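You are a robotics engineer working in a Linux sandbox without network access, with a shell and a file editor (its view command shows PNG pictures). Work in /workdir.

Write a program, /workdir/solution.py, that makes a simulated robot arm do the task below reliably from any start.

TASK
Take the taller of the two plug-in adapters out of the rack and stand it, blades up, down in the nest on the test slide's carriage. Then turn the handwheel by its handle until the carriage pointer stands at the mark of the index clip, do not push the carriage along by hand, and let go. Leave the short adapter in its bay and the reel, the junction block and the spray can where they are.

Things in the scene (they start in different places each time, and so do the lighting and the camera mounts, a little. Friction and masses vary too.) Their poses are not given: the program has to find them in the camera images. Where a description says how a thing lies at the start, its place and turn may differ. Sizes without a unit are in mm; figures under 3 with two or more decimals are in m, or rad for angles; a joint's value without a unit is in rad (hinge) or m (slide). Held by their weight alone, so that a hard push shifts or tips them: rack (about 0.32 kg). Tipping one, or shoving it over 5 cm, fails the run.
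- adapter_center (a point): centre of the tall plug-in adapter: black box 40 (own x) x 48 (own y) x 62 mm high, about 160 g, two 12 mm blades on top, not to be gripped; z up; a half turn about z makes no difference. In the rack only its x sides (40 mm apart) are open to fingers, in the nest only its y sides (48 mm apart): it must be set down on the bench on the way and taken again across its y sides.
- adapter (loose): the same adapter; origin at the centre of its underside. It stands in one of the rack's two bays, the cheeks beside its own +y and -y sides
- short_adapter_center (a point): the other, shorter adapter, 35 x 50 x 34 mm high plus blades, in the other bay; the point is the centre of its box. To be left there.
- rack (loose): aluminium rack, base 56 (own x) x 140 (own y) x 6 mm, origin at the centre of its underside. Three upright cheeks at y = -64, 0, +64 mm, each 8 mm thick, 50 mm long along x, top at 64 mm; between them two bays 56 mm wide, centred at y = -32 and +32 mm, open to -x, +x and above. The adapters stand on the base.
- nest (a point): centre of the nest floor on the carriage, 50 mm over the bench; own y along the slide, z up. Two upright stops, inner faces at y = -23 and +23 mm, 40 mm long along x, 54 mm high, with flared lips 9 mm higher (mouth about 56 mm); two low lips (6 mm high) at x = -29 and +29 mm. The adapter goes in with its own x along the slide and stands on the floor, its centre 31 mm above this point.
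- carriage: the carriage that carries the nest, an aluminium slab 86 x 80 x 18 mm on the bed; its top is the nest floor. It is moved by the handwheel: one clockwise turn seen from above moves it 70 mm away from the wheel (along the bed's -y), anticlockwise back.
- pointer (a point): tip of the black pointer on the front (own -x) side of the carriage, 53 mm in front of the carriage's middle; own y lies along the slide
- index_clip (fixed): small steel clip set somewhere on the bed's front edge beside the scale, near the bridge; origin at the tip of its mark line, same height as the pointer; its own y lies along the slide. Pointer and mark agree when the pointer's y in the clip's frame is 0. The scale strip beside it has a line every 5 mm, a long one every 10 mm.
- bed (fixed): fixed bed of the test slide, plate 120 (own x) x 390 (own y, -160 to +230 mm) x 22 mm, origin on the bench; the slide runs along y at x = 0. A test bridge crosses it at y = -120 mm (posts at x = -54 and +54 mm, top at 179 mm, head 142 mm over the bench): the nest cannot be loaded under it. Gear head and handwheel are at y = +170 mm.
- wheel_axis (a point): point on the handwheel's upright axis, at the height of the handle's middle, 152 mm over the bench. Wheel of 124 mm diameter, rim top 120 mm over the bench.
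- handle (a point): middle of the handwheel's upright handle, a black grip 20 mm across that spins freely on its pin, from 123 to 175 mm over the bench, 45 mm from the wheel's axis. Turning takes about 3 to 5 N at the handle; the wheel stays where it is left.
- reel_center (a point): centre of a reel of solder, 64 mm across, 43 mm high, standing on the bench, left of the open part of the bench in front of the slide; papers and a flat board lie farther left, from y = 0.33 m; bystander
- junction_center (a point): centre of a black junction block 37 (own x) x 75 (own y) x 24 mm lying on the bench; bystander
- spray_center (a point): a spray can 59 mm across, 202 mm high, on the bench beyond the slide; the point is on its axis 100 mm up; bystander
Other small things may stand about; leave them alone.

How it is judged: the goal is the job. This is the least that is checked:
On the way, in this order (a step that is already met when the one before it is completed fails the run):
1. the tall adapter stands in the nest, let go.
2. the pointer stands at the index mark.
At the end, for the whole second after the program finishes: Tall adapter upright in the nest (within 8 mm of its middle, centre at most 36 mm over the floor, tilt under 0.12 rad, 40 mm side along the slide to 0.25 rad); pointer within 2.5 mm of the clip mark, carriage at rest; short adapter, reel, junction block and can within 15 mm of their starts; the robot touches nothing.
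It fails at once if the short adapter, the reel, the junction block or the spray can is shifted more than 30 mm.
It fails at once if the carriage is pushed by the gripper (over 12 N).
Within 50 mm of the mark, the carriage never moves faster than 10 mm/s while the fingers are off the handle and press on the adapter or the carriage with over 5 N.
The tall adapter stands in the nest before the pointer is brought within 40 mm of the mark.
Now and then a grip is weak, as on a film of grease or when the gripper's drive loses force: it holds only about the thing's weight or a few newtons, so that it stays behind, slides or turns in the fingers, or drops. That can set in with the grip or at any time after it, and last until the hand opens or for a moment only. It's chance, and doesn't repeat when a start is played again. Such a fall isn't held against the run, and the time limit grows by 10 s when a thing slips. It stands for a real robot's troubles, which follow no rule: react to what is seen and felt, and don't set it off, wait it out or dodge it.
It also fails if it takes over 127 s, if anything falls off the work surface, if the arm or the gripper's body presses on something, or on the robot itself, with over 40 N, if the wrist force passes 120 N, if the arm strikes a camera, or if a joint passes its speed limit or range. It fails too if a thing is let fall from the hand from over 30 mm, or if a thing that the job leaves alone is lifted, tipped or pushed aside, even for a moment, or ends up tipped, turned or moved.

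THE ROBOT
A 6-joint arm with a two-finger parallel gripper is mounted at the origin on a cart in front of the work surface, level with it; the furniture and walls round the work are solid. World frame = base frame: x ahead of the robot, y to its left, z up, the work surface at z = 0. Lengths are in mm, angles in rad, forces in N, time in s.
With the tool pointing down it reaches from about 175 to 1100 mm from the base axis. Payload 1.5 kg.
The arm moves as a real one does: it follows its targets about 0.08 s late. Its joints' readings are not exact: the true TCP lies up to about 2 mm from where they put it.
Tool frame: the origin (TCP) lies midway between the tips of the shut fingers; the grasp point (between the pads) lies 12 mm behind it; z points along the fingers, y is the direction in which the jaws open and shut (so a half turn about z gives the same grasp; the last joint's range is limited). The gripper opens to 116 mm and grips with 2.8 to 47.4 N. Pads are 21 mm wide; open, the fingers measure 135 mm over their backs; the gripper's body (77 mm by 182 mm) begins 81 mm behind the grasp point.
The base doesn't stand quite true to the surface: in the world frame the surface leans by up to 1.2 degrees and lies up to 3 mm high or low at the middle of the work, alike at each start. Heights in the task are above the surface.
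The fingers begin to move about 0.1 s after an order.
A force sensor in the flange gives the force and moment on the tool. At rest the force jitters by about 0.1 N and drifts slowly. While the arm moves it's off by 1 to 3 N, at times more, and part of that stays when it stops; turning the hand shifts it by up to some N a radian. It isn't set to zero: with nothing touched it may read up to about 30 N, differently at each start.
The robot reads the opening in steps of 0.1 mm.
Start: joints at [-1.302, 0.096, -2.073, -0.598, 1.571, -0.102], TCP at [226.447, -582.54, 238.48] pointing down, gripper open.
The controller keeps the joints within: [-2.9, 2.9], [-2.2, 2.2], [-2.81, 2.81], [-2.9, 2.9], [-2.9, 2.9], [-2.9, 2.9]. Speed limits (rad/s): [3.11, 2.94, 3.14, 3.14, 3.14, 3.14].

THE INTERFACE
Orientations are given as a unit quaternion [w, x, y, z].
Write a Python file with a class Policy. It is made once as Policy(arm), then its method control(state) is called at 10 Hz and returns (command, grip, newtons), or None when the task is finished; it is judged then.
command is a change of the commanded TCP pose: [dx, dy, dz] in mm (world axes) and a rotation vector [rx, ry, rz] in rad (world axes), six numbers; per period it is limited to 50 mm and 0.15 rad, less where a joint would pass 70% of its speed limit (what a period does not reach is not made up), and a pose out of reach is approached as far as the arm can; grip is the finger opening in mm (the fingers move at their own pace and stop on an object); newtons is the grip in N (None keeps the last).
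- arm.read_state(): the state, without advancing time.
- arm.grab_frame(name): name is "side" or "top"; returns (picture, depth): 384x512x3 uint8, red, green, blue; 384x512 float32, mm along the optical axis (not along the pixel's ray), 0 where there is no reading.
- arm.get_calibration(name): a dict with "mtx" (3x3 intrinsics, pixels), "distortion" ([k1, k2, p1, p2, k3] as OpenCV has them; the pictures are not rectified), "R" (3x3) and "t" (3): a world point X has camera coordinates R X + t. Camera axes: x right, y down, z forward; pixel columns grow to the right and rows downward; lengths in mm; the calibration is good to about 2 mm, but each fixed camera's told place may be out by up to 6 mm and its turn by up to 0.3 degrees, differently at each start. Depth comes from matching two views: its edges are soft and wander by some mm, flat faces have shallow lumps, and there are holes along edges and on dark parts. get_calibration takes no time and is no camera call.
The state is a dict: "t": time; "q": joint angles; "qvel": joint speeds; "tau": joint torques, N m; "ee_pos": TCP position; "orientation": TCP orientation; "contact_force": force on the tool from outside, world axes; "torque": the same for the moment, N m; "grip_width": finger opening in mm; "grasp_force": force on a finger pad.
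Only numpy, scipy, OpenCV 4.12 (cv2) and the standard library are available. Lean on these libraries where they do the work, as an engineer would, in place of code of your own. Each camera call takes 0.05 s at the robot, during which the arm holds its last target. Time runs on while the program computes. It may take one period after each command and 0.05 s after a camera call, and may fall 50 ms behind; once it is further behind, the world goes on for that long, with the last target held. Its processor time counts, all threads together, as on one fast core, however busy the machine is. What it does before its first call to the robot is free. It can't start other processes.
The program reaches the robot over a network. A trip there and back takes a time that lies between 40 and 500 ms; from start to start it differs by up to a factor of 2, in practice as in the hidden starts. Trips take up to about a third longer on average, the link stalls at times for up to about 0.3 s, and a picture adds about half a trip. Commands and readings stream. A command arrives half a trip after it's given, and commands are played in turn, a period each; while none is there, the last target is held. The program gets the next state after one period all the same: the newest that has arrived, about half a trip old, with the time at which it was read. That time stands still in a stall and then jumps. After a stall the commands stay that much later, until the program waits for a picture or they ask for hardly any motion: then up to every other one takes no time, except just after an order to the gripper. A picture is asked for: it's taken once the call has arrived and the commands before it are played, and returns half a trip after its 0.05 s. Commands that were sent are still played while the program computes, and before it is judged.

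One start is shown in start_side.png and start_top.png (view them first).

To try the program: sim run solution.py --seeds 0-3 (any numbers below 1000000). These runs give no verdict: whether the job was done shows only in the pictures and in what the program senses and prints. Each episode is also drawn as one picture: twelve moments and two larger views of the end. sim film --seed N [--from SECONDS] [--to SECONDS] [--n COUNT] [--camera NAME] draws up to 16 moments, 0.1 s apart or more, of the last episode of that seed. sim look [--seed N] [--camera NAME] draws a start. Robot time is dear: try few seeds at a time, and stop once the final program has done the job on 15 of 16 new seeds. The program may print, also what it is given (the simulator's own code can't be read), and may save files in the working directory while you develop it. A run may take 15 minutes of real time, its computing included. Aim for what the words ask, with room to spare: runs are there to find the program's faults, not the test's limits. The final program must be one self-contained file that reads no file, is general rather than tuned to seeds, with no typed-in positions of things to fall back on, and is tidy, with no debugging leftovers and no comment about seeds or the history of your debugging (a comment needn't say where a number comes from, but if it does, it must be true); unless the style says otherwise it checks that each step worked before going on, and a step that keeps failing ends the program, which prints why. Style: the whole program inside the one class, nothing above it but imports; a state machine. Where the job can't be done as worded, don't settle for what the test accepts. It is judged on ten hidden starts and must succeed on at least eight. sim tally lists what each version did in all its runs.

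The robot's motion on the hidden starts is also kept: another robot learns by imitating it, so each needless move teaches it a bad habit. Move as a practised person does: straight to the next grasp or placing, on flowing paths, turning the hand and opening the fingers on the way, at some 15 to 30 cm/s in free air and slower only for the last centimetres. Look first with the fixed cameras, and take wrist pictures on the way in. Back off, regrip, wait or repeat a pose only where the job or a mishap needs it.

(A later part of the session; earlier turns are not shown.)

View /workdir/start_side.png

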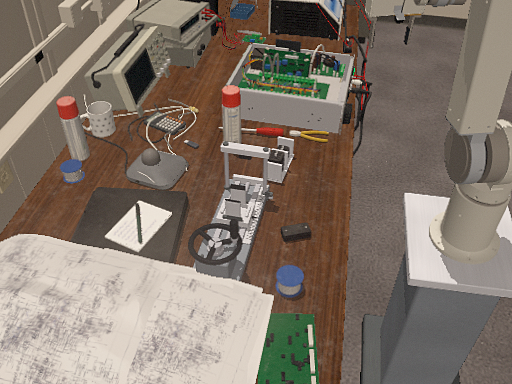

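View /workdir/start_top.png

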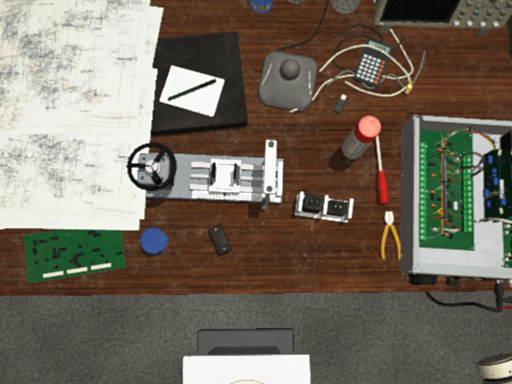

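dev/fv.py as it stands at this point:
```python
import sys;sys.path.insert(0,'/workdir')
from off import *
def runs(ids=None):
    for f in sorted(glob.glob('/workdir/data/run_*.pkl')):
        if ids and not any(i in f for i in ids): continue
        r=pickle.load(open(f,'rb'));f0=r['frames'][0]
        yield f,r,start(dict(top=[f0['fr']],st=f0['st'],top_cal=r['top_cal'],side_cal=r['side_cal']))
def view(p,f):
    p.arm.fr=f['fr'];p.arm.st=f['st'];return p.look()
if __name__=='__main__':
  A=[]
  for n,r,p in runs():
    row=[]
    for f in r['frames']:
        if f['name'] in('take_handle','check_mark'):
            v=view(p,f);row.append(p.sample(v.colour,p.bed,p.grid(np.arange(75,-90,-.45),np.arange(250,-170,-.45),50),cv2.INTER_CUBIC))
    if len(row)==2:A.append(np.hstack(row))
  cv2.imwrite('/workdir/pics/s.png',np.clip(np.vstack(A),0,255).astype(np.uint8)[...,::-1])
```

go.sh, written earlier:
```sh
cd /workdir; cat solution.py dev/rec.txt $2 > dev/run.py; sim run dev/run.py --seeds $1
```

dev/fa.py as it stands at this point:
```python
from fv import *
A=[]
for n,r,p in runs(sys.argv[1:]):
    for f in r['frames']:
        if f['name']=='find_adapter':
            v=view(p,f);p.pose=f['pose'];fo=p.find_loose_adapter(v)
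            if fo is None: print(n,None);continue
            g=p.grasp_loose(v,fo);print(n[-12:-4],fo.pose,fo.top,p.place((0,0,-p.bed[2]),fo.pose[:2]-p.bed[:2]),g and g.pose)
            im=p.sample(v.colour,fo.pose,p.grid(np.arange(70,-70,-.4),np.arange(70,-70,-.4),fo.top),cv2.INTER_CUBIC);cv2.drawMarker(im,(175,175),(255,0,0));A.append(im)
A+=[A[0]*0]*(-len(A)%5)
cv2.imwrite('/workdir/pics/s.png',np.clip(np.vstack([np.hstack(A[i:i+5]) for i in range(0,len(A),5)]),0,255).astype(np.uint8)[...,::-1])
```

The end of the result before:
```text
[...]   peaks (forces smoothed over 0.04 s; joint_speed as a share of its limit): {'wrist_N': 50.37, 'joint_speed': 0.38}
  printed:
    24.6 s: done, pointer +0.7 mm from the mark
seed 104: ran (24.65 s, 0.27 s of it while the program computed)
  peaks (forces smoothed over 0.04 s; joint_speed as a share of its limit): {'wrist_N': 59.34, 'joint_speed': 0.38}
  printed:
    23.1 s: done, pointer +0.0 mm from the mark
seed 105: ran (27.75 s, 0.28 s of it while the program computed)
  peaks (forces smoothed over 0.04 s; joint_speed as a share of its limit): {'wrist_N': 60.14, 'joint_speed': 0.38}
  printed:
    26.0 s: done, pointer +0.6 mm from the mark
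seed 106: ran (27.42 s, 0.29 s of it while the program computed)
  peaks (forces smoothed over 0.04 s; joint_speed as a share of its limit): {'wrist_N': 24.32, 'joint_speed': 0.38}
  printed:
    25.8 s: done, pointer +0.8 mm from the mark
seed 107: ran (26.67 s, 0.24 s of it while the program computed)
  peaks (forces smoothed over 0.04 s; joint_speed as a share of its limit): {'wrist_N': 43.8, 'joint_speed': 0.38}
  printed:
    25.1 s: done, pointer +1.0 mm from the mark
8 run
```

```bash
cd /workdir; sim run solution.py --seeds 108-115 | grep -v drawn; python3 - <<'E'
import cv2,glob,numpy as np
A=[]
for s in range(100,116):
    f=sorted(glob.glob('pics/film_*_%d.png'%s))[-1];im=cv2.imread(f)[675:,:600]
    c=cv2.resize(im[150:340,235:465],None,fx=2.1,fy=2.1,interpolation=cv2.INTER_CUBIC);cv2.putText(c,str(s),(5,20),0,.7,(0,255,255),2);A.append(c)
cv2.imwrite('pics/end.png',np.vstack([np.hstack(A[i:i+4]) for i in range(0,16,4)]))
E
sim tally | tail -8
```

View /workdir/pics/end.png

```text
seed 108: ran (28.26 s, 0.29 s of it while the program computed)
  peaks (forces smoothed over 0.04 s; joint_speed as a share of its limit): {'wrist_N': 51.54, 'joint_speed': 0.38}
  printed:
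    24.0 s: the pointer is off the mark
    26.6 s: done, pointer +0.6 mm from the mark
seed 109: ran (27.79 s, 0.29 s of it while the program computed)
  peaks (forces smoothed over 0.04 s; joint_speed as a share of its limit): {'wrist_N': 63.84, 'joint_speed': 0.38}
  printed:
    26.1 s: done, pointer +1.0 mm from the mark
seed 110: ran (26.08 s, 0.29 s of it while the program computed)
  peaks (forces smoothed over 0.04 s; joint_speed as a share of its limit): {'wrist_N': 66.22, 'joint_speed': 0.38}
  printed:
    24.6 s: done, pointer -0.2 mm from the mark
seed 111: ran (35.83 s, 0.28 s of it while the program computed)
  peaks (forces smoothed over 0.04 s; joint_speed as a share of its limit): {'wrist_N': 94.55, 'joint_speed': 0.38}
  printed:
    18.5 s: the fingers did not close on the handle
    23.8 s: the fingers did not close on the handle
    29.0 s: the fingers did not close on the handle
    34.2 s: stopped: the fingers did not close on the handle
seed 112: ran (26.34 s, 0.28 s of it while the program computed)
  peaks (forces smoothed over 0.04 s; joint_speed as a share of its limit): {'wrist_N': 64.7, 'joint_speed': 0.38}
  printed:
    24.7 s: done, pointer -0.5 mm from the mark
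seed 113: ran (26.39 s, 0.28 s of it while the program computed)
  peaks (forces smoothed over 0.04 s; joint_speed as a share of its limit): {'wrist_N': 49.33, 'joint_speed': 0.38}
  printed:
    24.8 s: done, pointer +0.0 mm from the mark
seed 114: ran (25.24 s, 0.31 s of it while the program computed)
  peaks (forces smoothed over 0.04 s; joint_speed as a share of its limit): {'wrist_N': 70.35, 'joint_speed': 0.38}
  printed:
    23.7 s: done, pointer -0.5 mm from the mark
seed 115: ran (27.6 s, 0.32 s of it while the program computed)
  peaks (forces smoothed over 0.04 s; joint_speed as a share of its limit): {'wrist_N': 42.65, 'joint_speed': 0.38}
  printed:
    25.9 s: done, pointer +0.8 mm from the mark
8 run
version 10, dev/run.py: 8 runs, on seeds 30-37; peak wrist force 58 N, highest fall 0 mm, largest shift of a thing to be left alone 0 mm
version 11, dev/run.py: 3 runs, on seeds 25,36-37; peak wrist force 58 N, highest fall 0 mm, largest shift of a thing to be left alone 0 mm
version 12, dev/run.py: 1 runs, on seeds 24; peak wrist force 50 N, highest fall 8 mm, largest shift of a thing to be left alone 0 mm
version 13, dev/run.py: 1 runs, on seeds 0; peak wrist force 122 N, highest fall 0 mm, largest shift of a thing to be left alone 0 mm
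version 14, dev/run.py: 1 runs, on seeds 2; peak wrist force 40 N, highest fall 0 mm, largest shift of a thing to be left alone 0 mm
version 15, dev/run.py: 1 runs, on seeds 2; peak wrist force 63 N, highest fall 0 mm, largest shift of a thing to be left alone 10 mm
version 16, dev/run.py: 1 runs, on seeds 2; peak wrist force 3 N, highest fall 1 mm, largest shift of a thing to be left alone 0 mm
version 17, solution.py as it stands: 16 runs, on seeds 100-115; peak wrist force 94 N, highest fall 0 mm, largest shift of a thing to be left alone 24 mm
```

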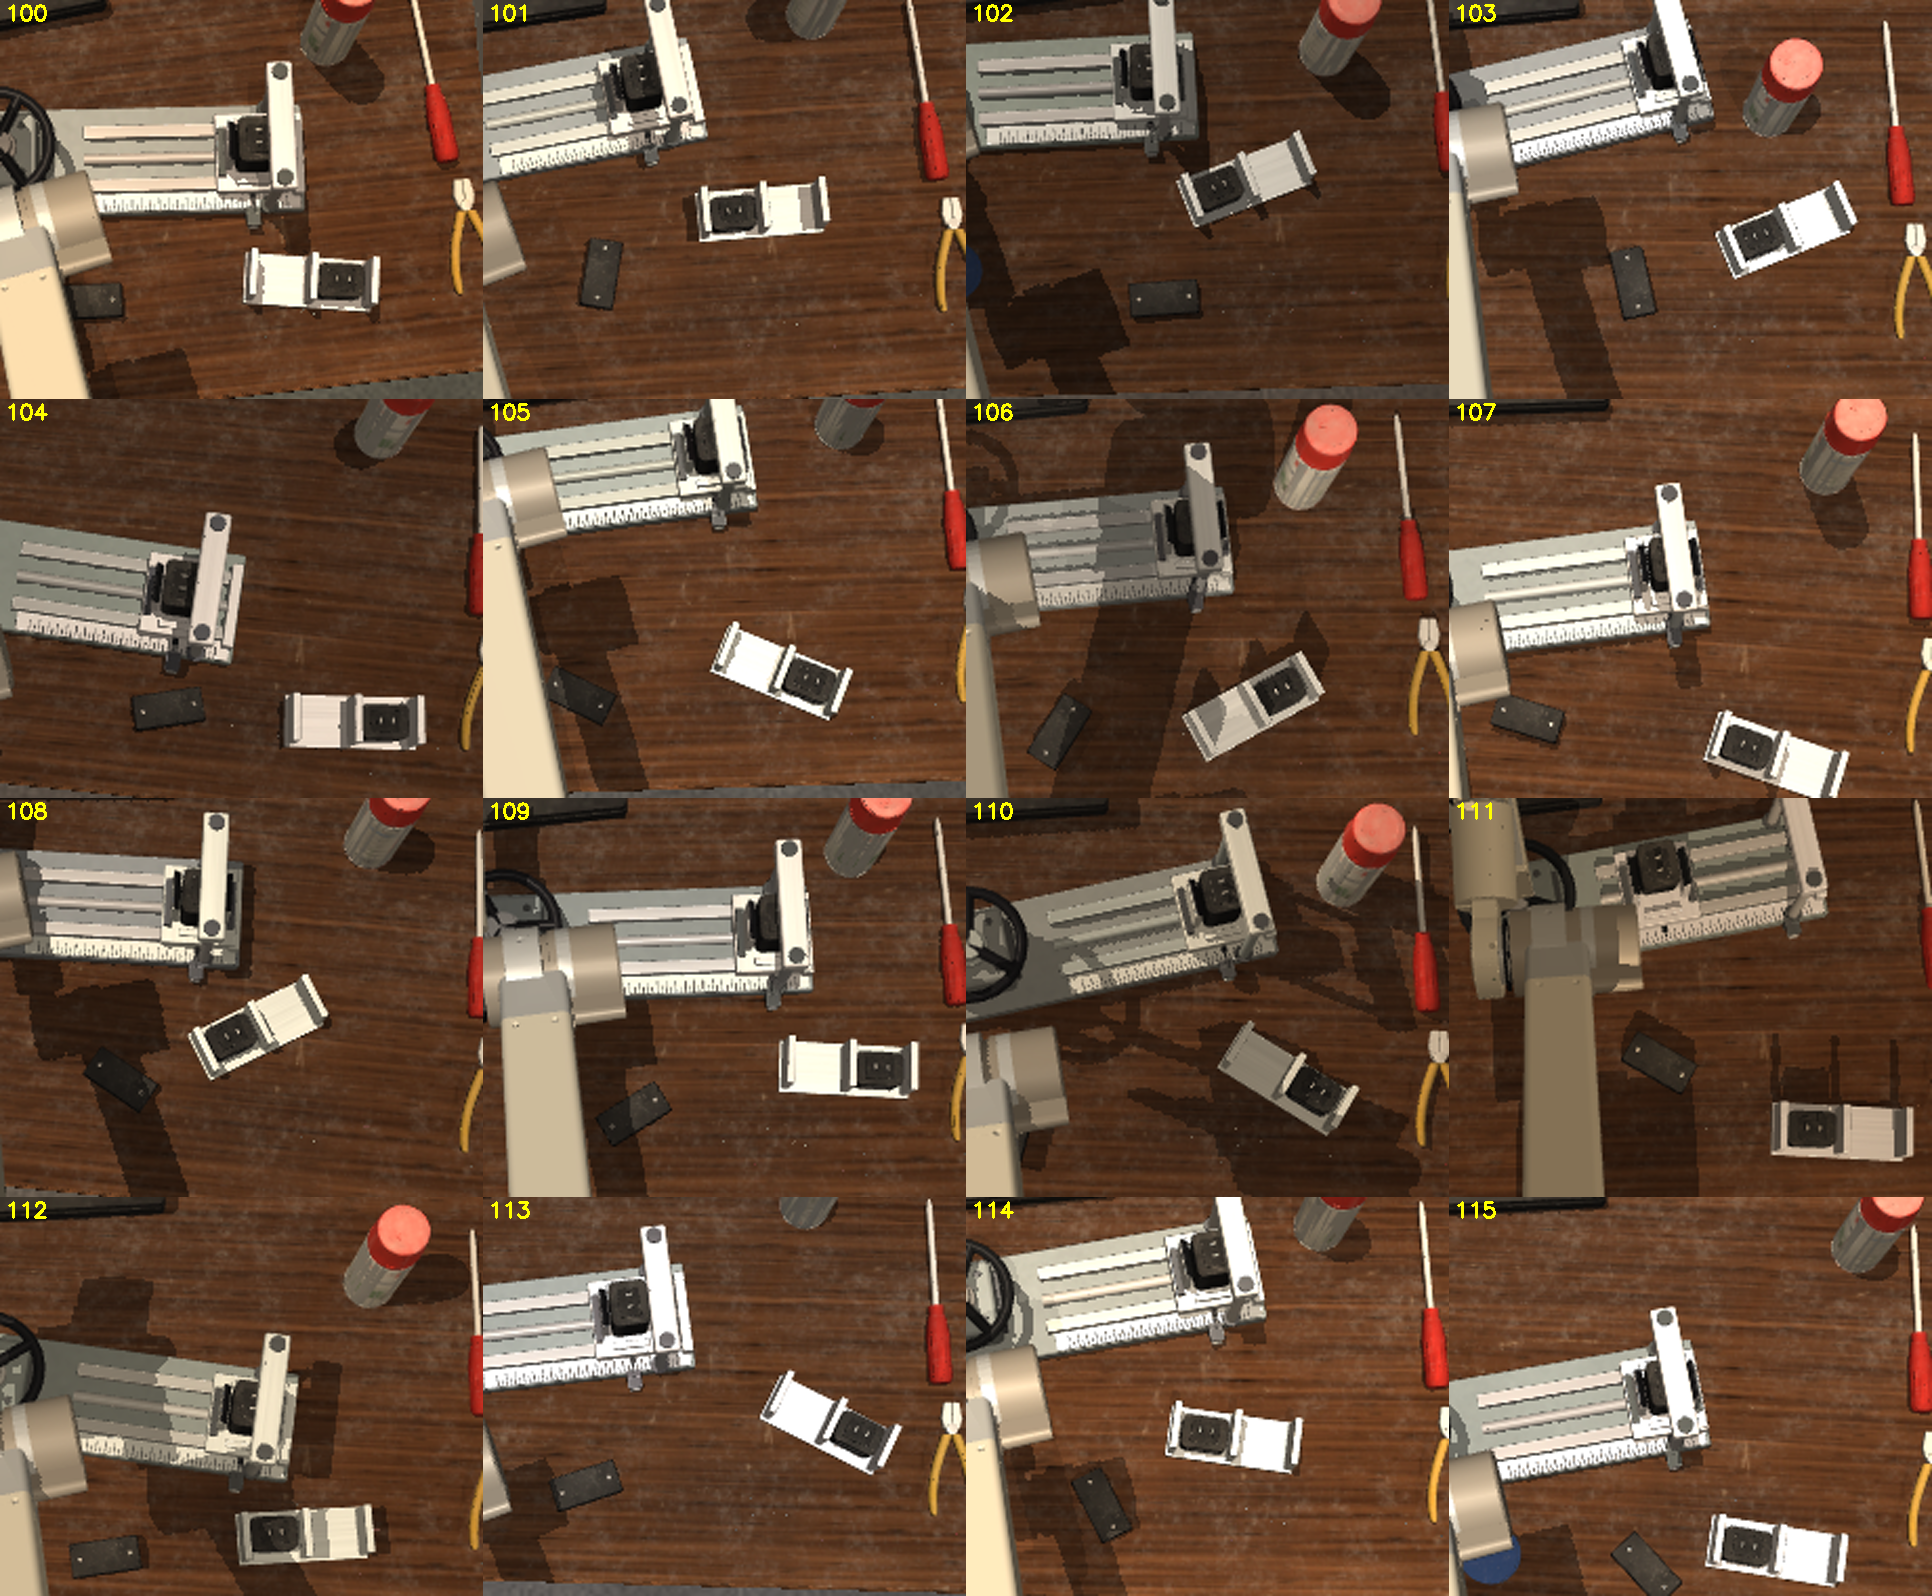

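```bash
cd /workdir; cp pics/film_*_111.png pics/f111.png; bash dev/go.sh 111; sim tally | tail -1
```

View /workdir/pics/f111.png

```text
seed 111: ran (39.67 s, 0.27 s of it while the program computed)
  peaks (forces smoothed over 0.04 s; joint_speed as a share of its limit): {'wrist_N': 53.67, 'joint_speed': 0.38}
  printed:
    0.0>survey 0.6>pick id 15305676 [off True [-0.1 -5.4  2.5] ] 5.2>regrasp [off True [-8.6 -7.6 -0.8] ] 12.1>load 16.6>take_handle 16.8 s: the hand met something on its way to the handle
    16.8>find_handle 19.3>take_handle 22.0 s: the fingers did not close on the handle
    22.0>find_handle 24.6>take_handle 27.1 s: the fingers did not close on the handle
    27.1>find_handle 29.9>take_handle 32.6 s: the fingers did not close on the handle
    32.6>find_handle 35.4>take_handle 37.9 s: stopped: the fingers did not close on the handle
seed 111 drawn, picture: /workdir/pics/film_64_111.png
1 run
version 18, dev/run.py: 1 runs, on seeds 111; peak wrist force 54 N, highest fall 0 mm, largest shift of a thing to be left alone 0 mm
```

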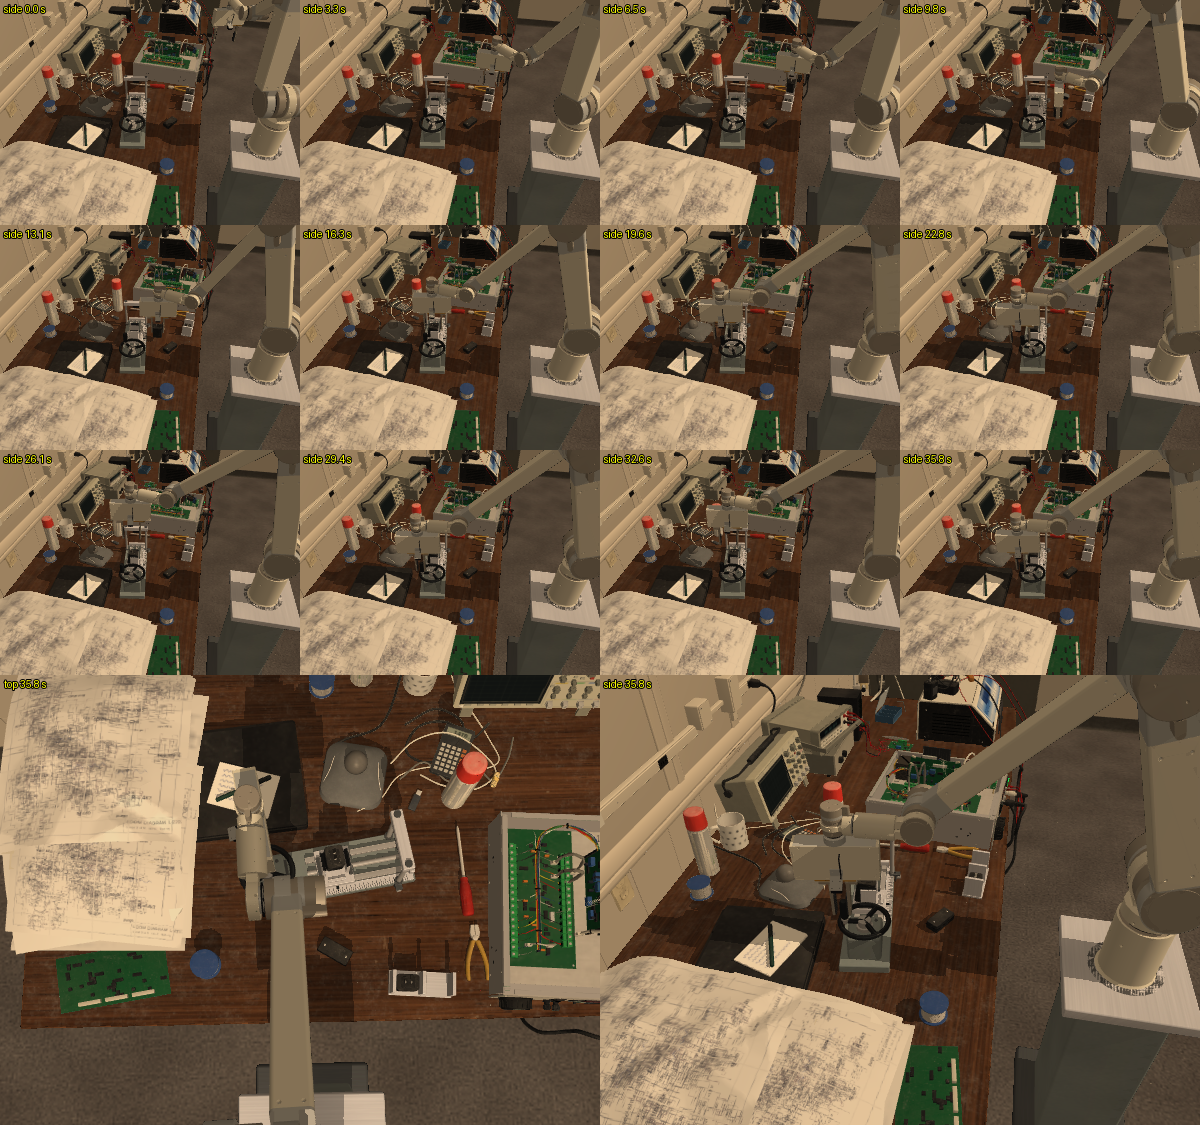

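```bash
cd /workdir; mkdir -p cmp; for s in $(seq 100 115); do f=$(sim film --seed $s --n 2 --camera top | awk '{print $2}'); cp $f cmp/$s.png; done; python3 - <<'E'
import cv2,numpy as np
A=[]
for s in range(100,116):
    im=cv2.imread('cmp/%d.png'%s);h,w=im.shape[:2];a=im[:450,:600];b=im[:450,600:1200]
    g=lambda x:cv2.cvtColor(x,cv2.COLOR_BGR2GRAY)
    c=np.dstack([g(a),g(a),g(b)])[60:360,130:600].copy();cv2.putText(c,str(s),(5,20),0,.7,(0,255,255),2);A.append(np.clip(c*1.5,0,255).astype(np.uint8))
print(h,w)
cv2.imwrite('pics/end.png',np.vstack([np.hstack(A[i:i+4]) for i in range(0,16,4)]))
E
cd dev; cat > sh2.py <<'E'
from fv import *
A=[]
for n,r,p in runs(sys.argv[1:]):
    for f in r['frames']:
        if f['name'] in('pick','regrasp'):
            v=view(p,f);p.pose=f['pose'].copy();p.offset=f['offset'].copy();p.sight_hand(v);q=p.reading()[0]
            c=q[:3]+p.offset+p.attitude(q).apply([0,0,-p.BACK])
            for w in (v,p.first_view):
                im=p.sample(w.colour,(*c[:2],q[3]),p.grid(np.arange(-60,60,.3),np.arange(-120,120,.3),c[2]))
                cv2.rectangle(im,(400-305,200-77),(400+305,200+77),(255,0,0));A.append(im)
cv2.imwrite('/workdir/pics/s.png',np.clip(np.vstack([np.hstack(A[i:i+2]) for i in range(0,len(A),2)]),0,255).astype(np.uint8)[...,::-1])
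E
python3 sh2.py 15305676
```

View /workdir/pics/end.png

View /workdir/pics/s.png

```text
450 1200
```

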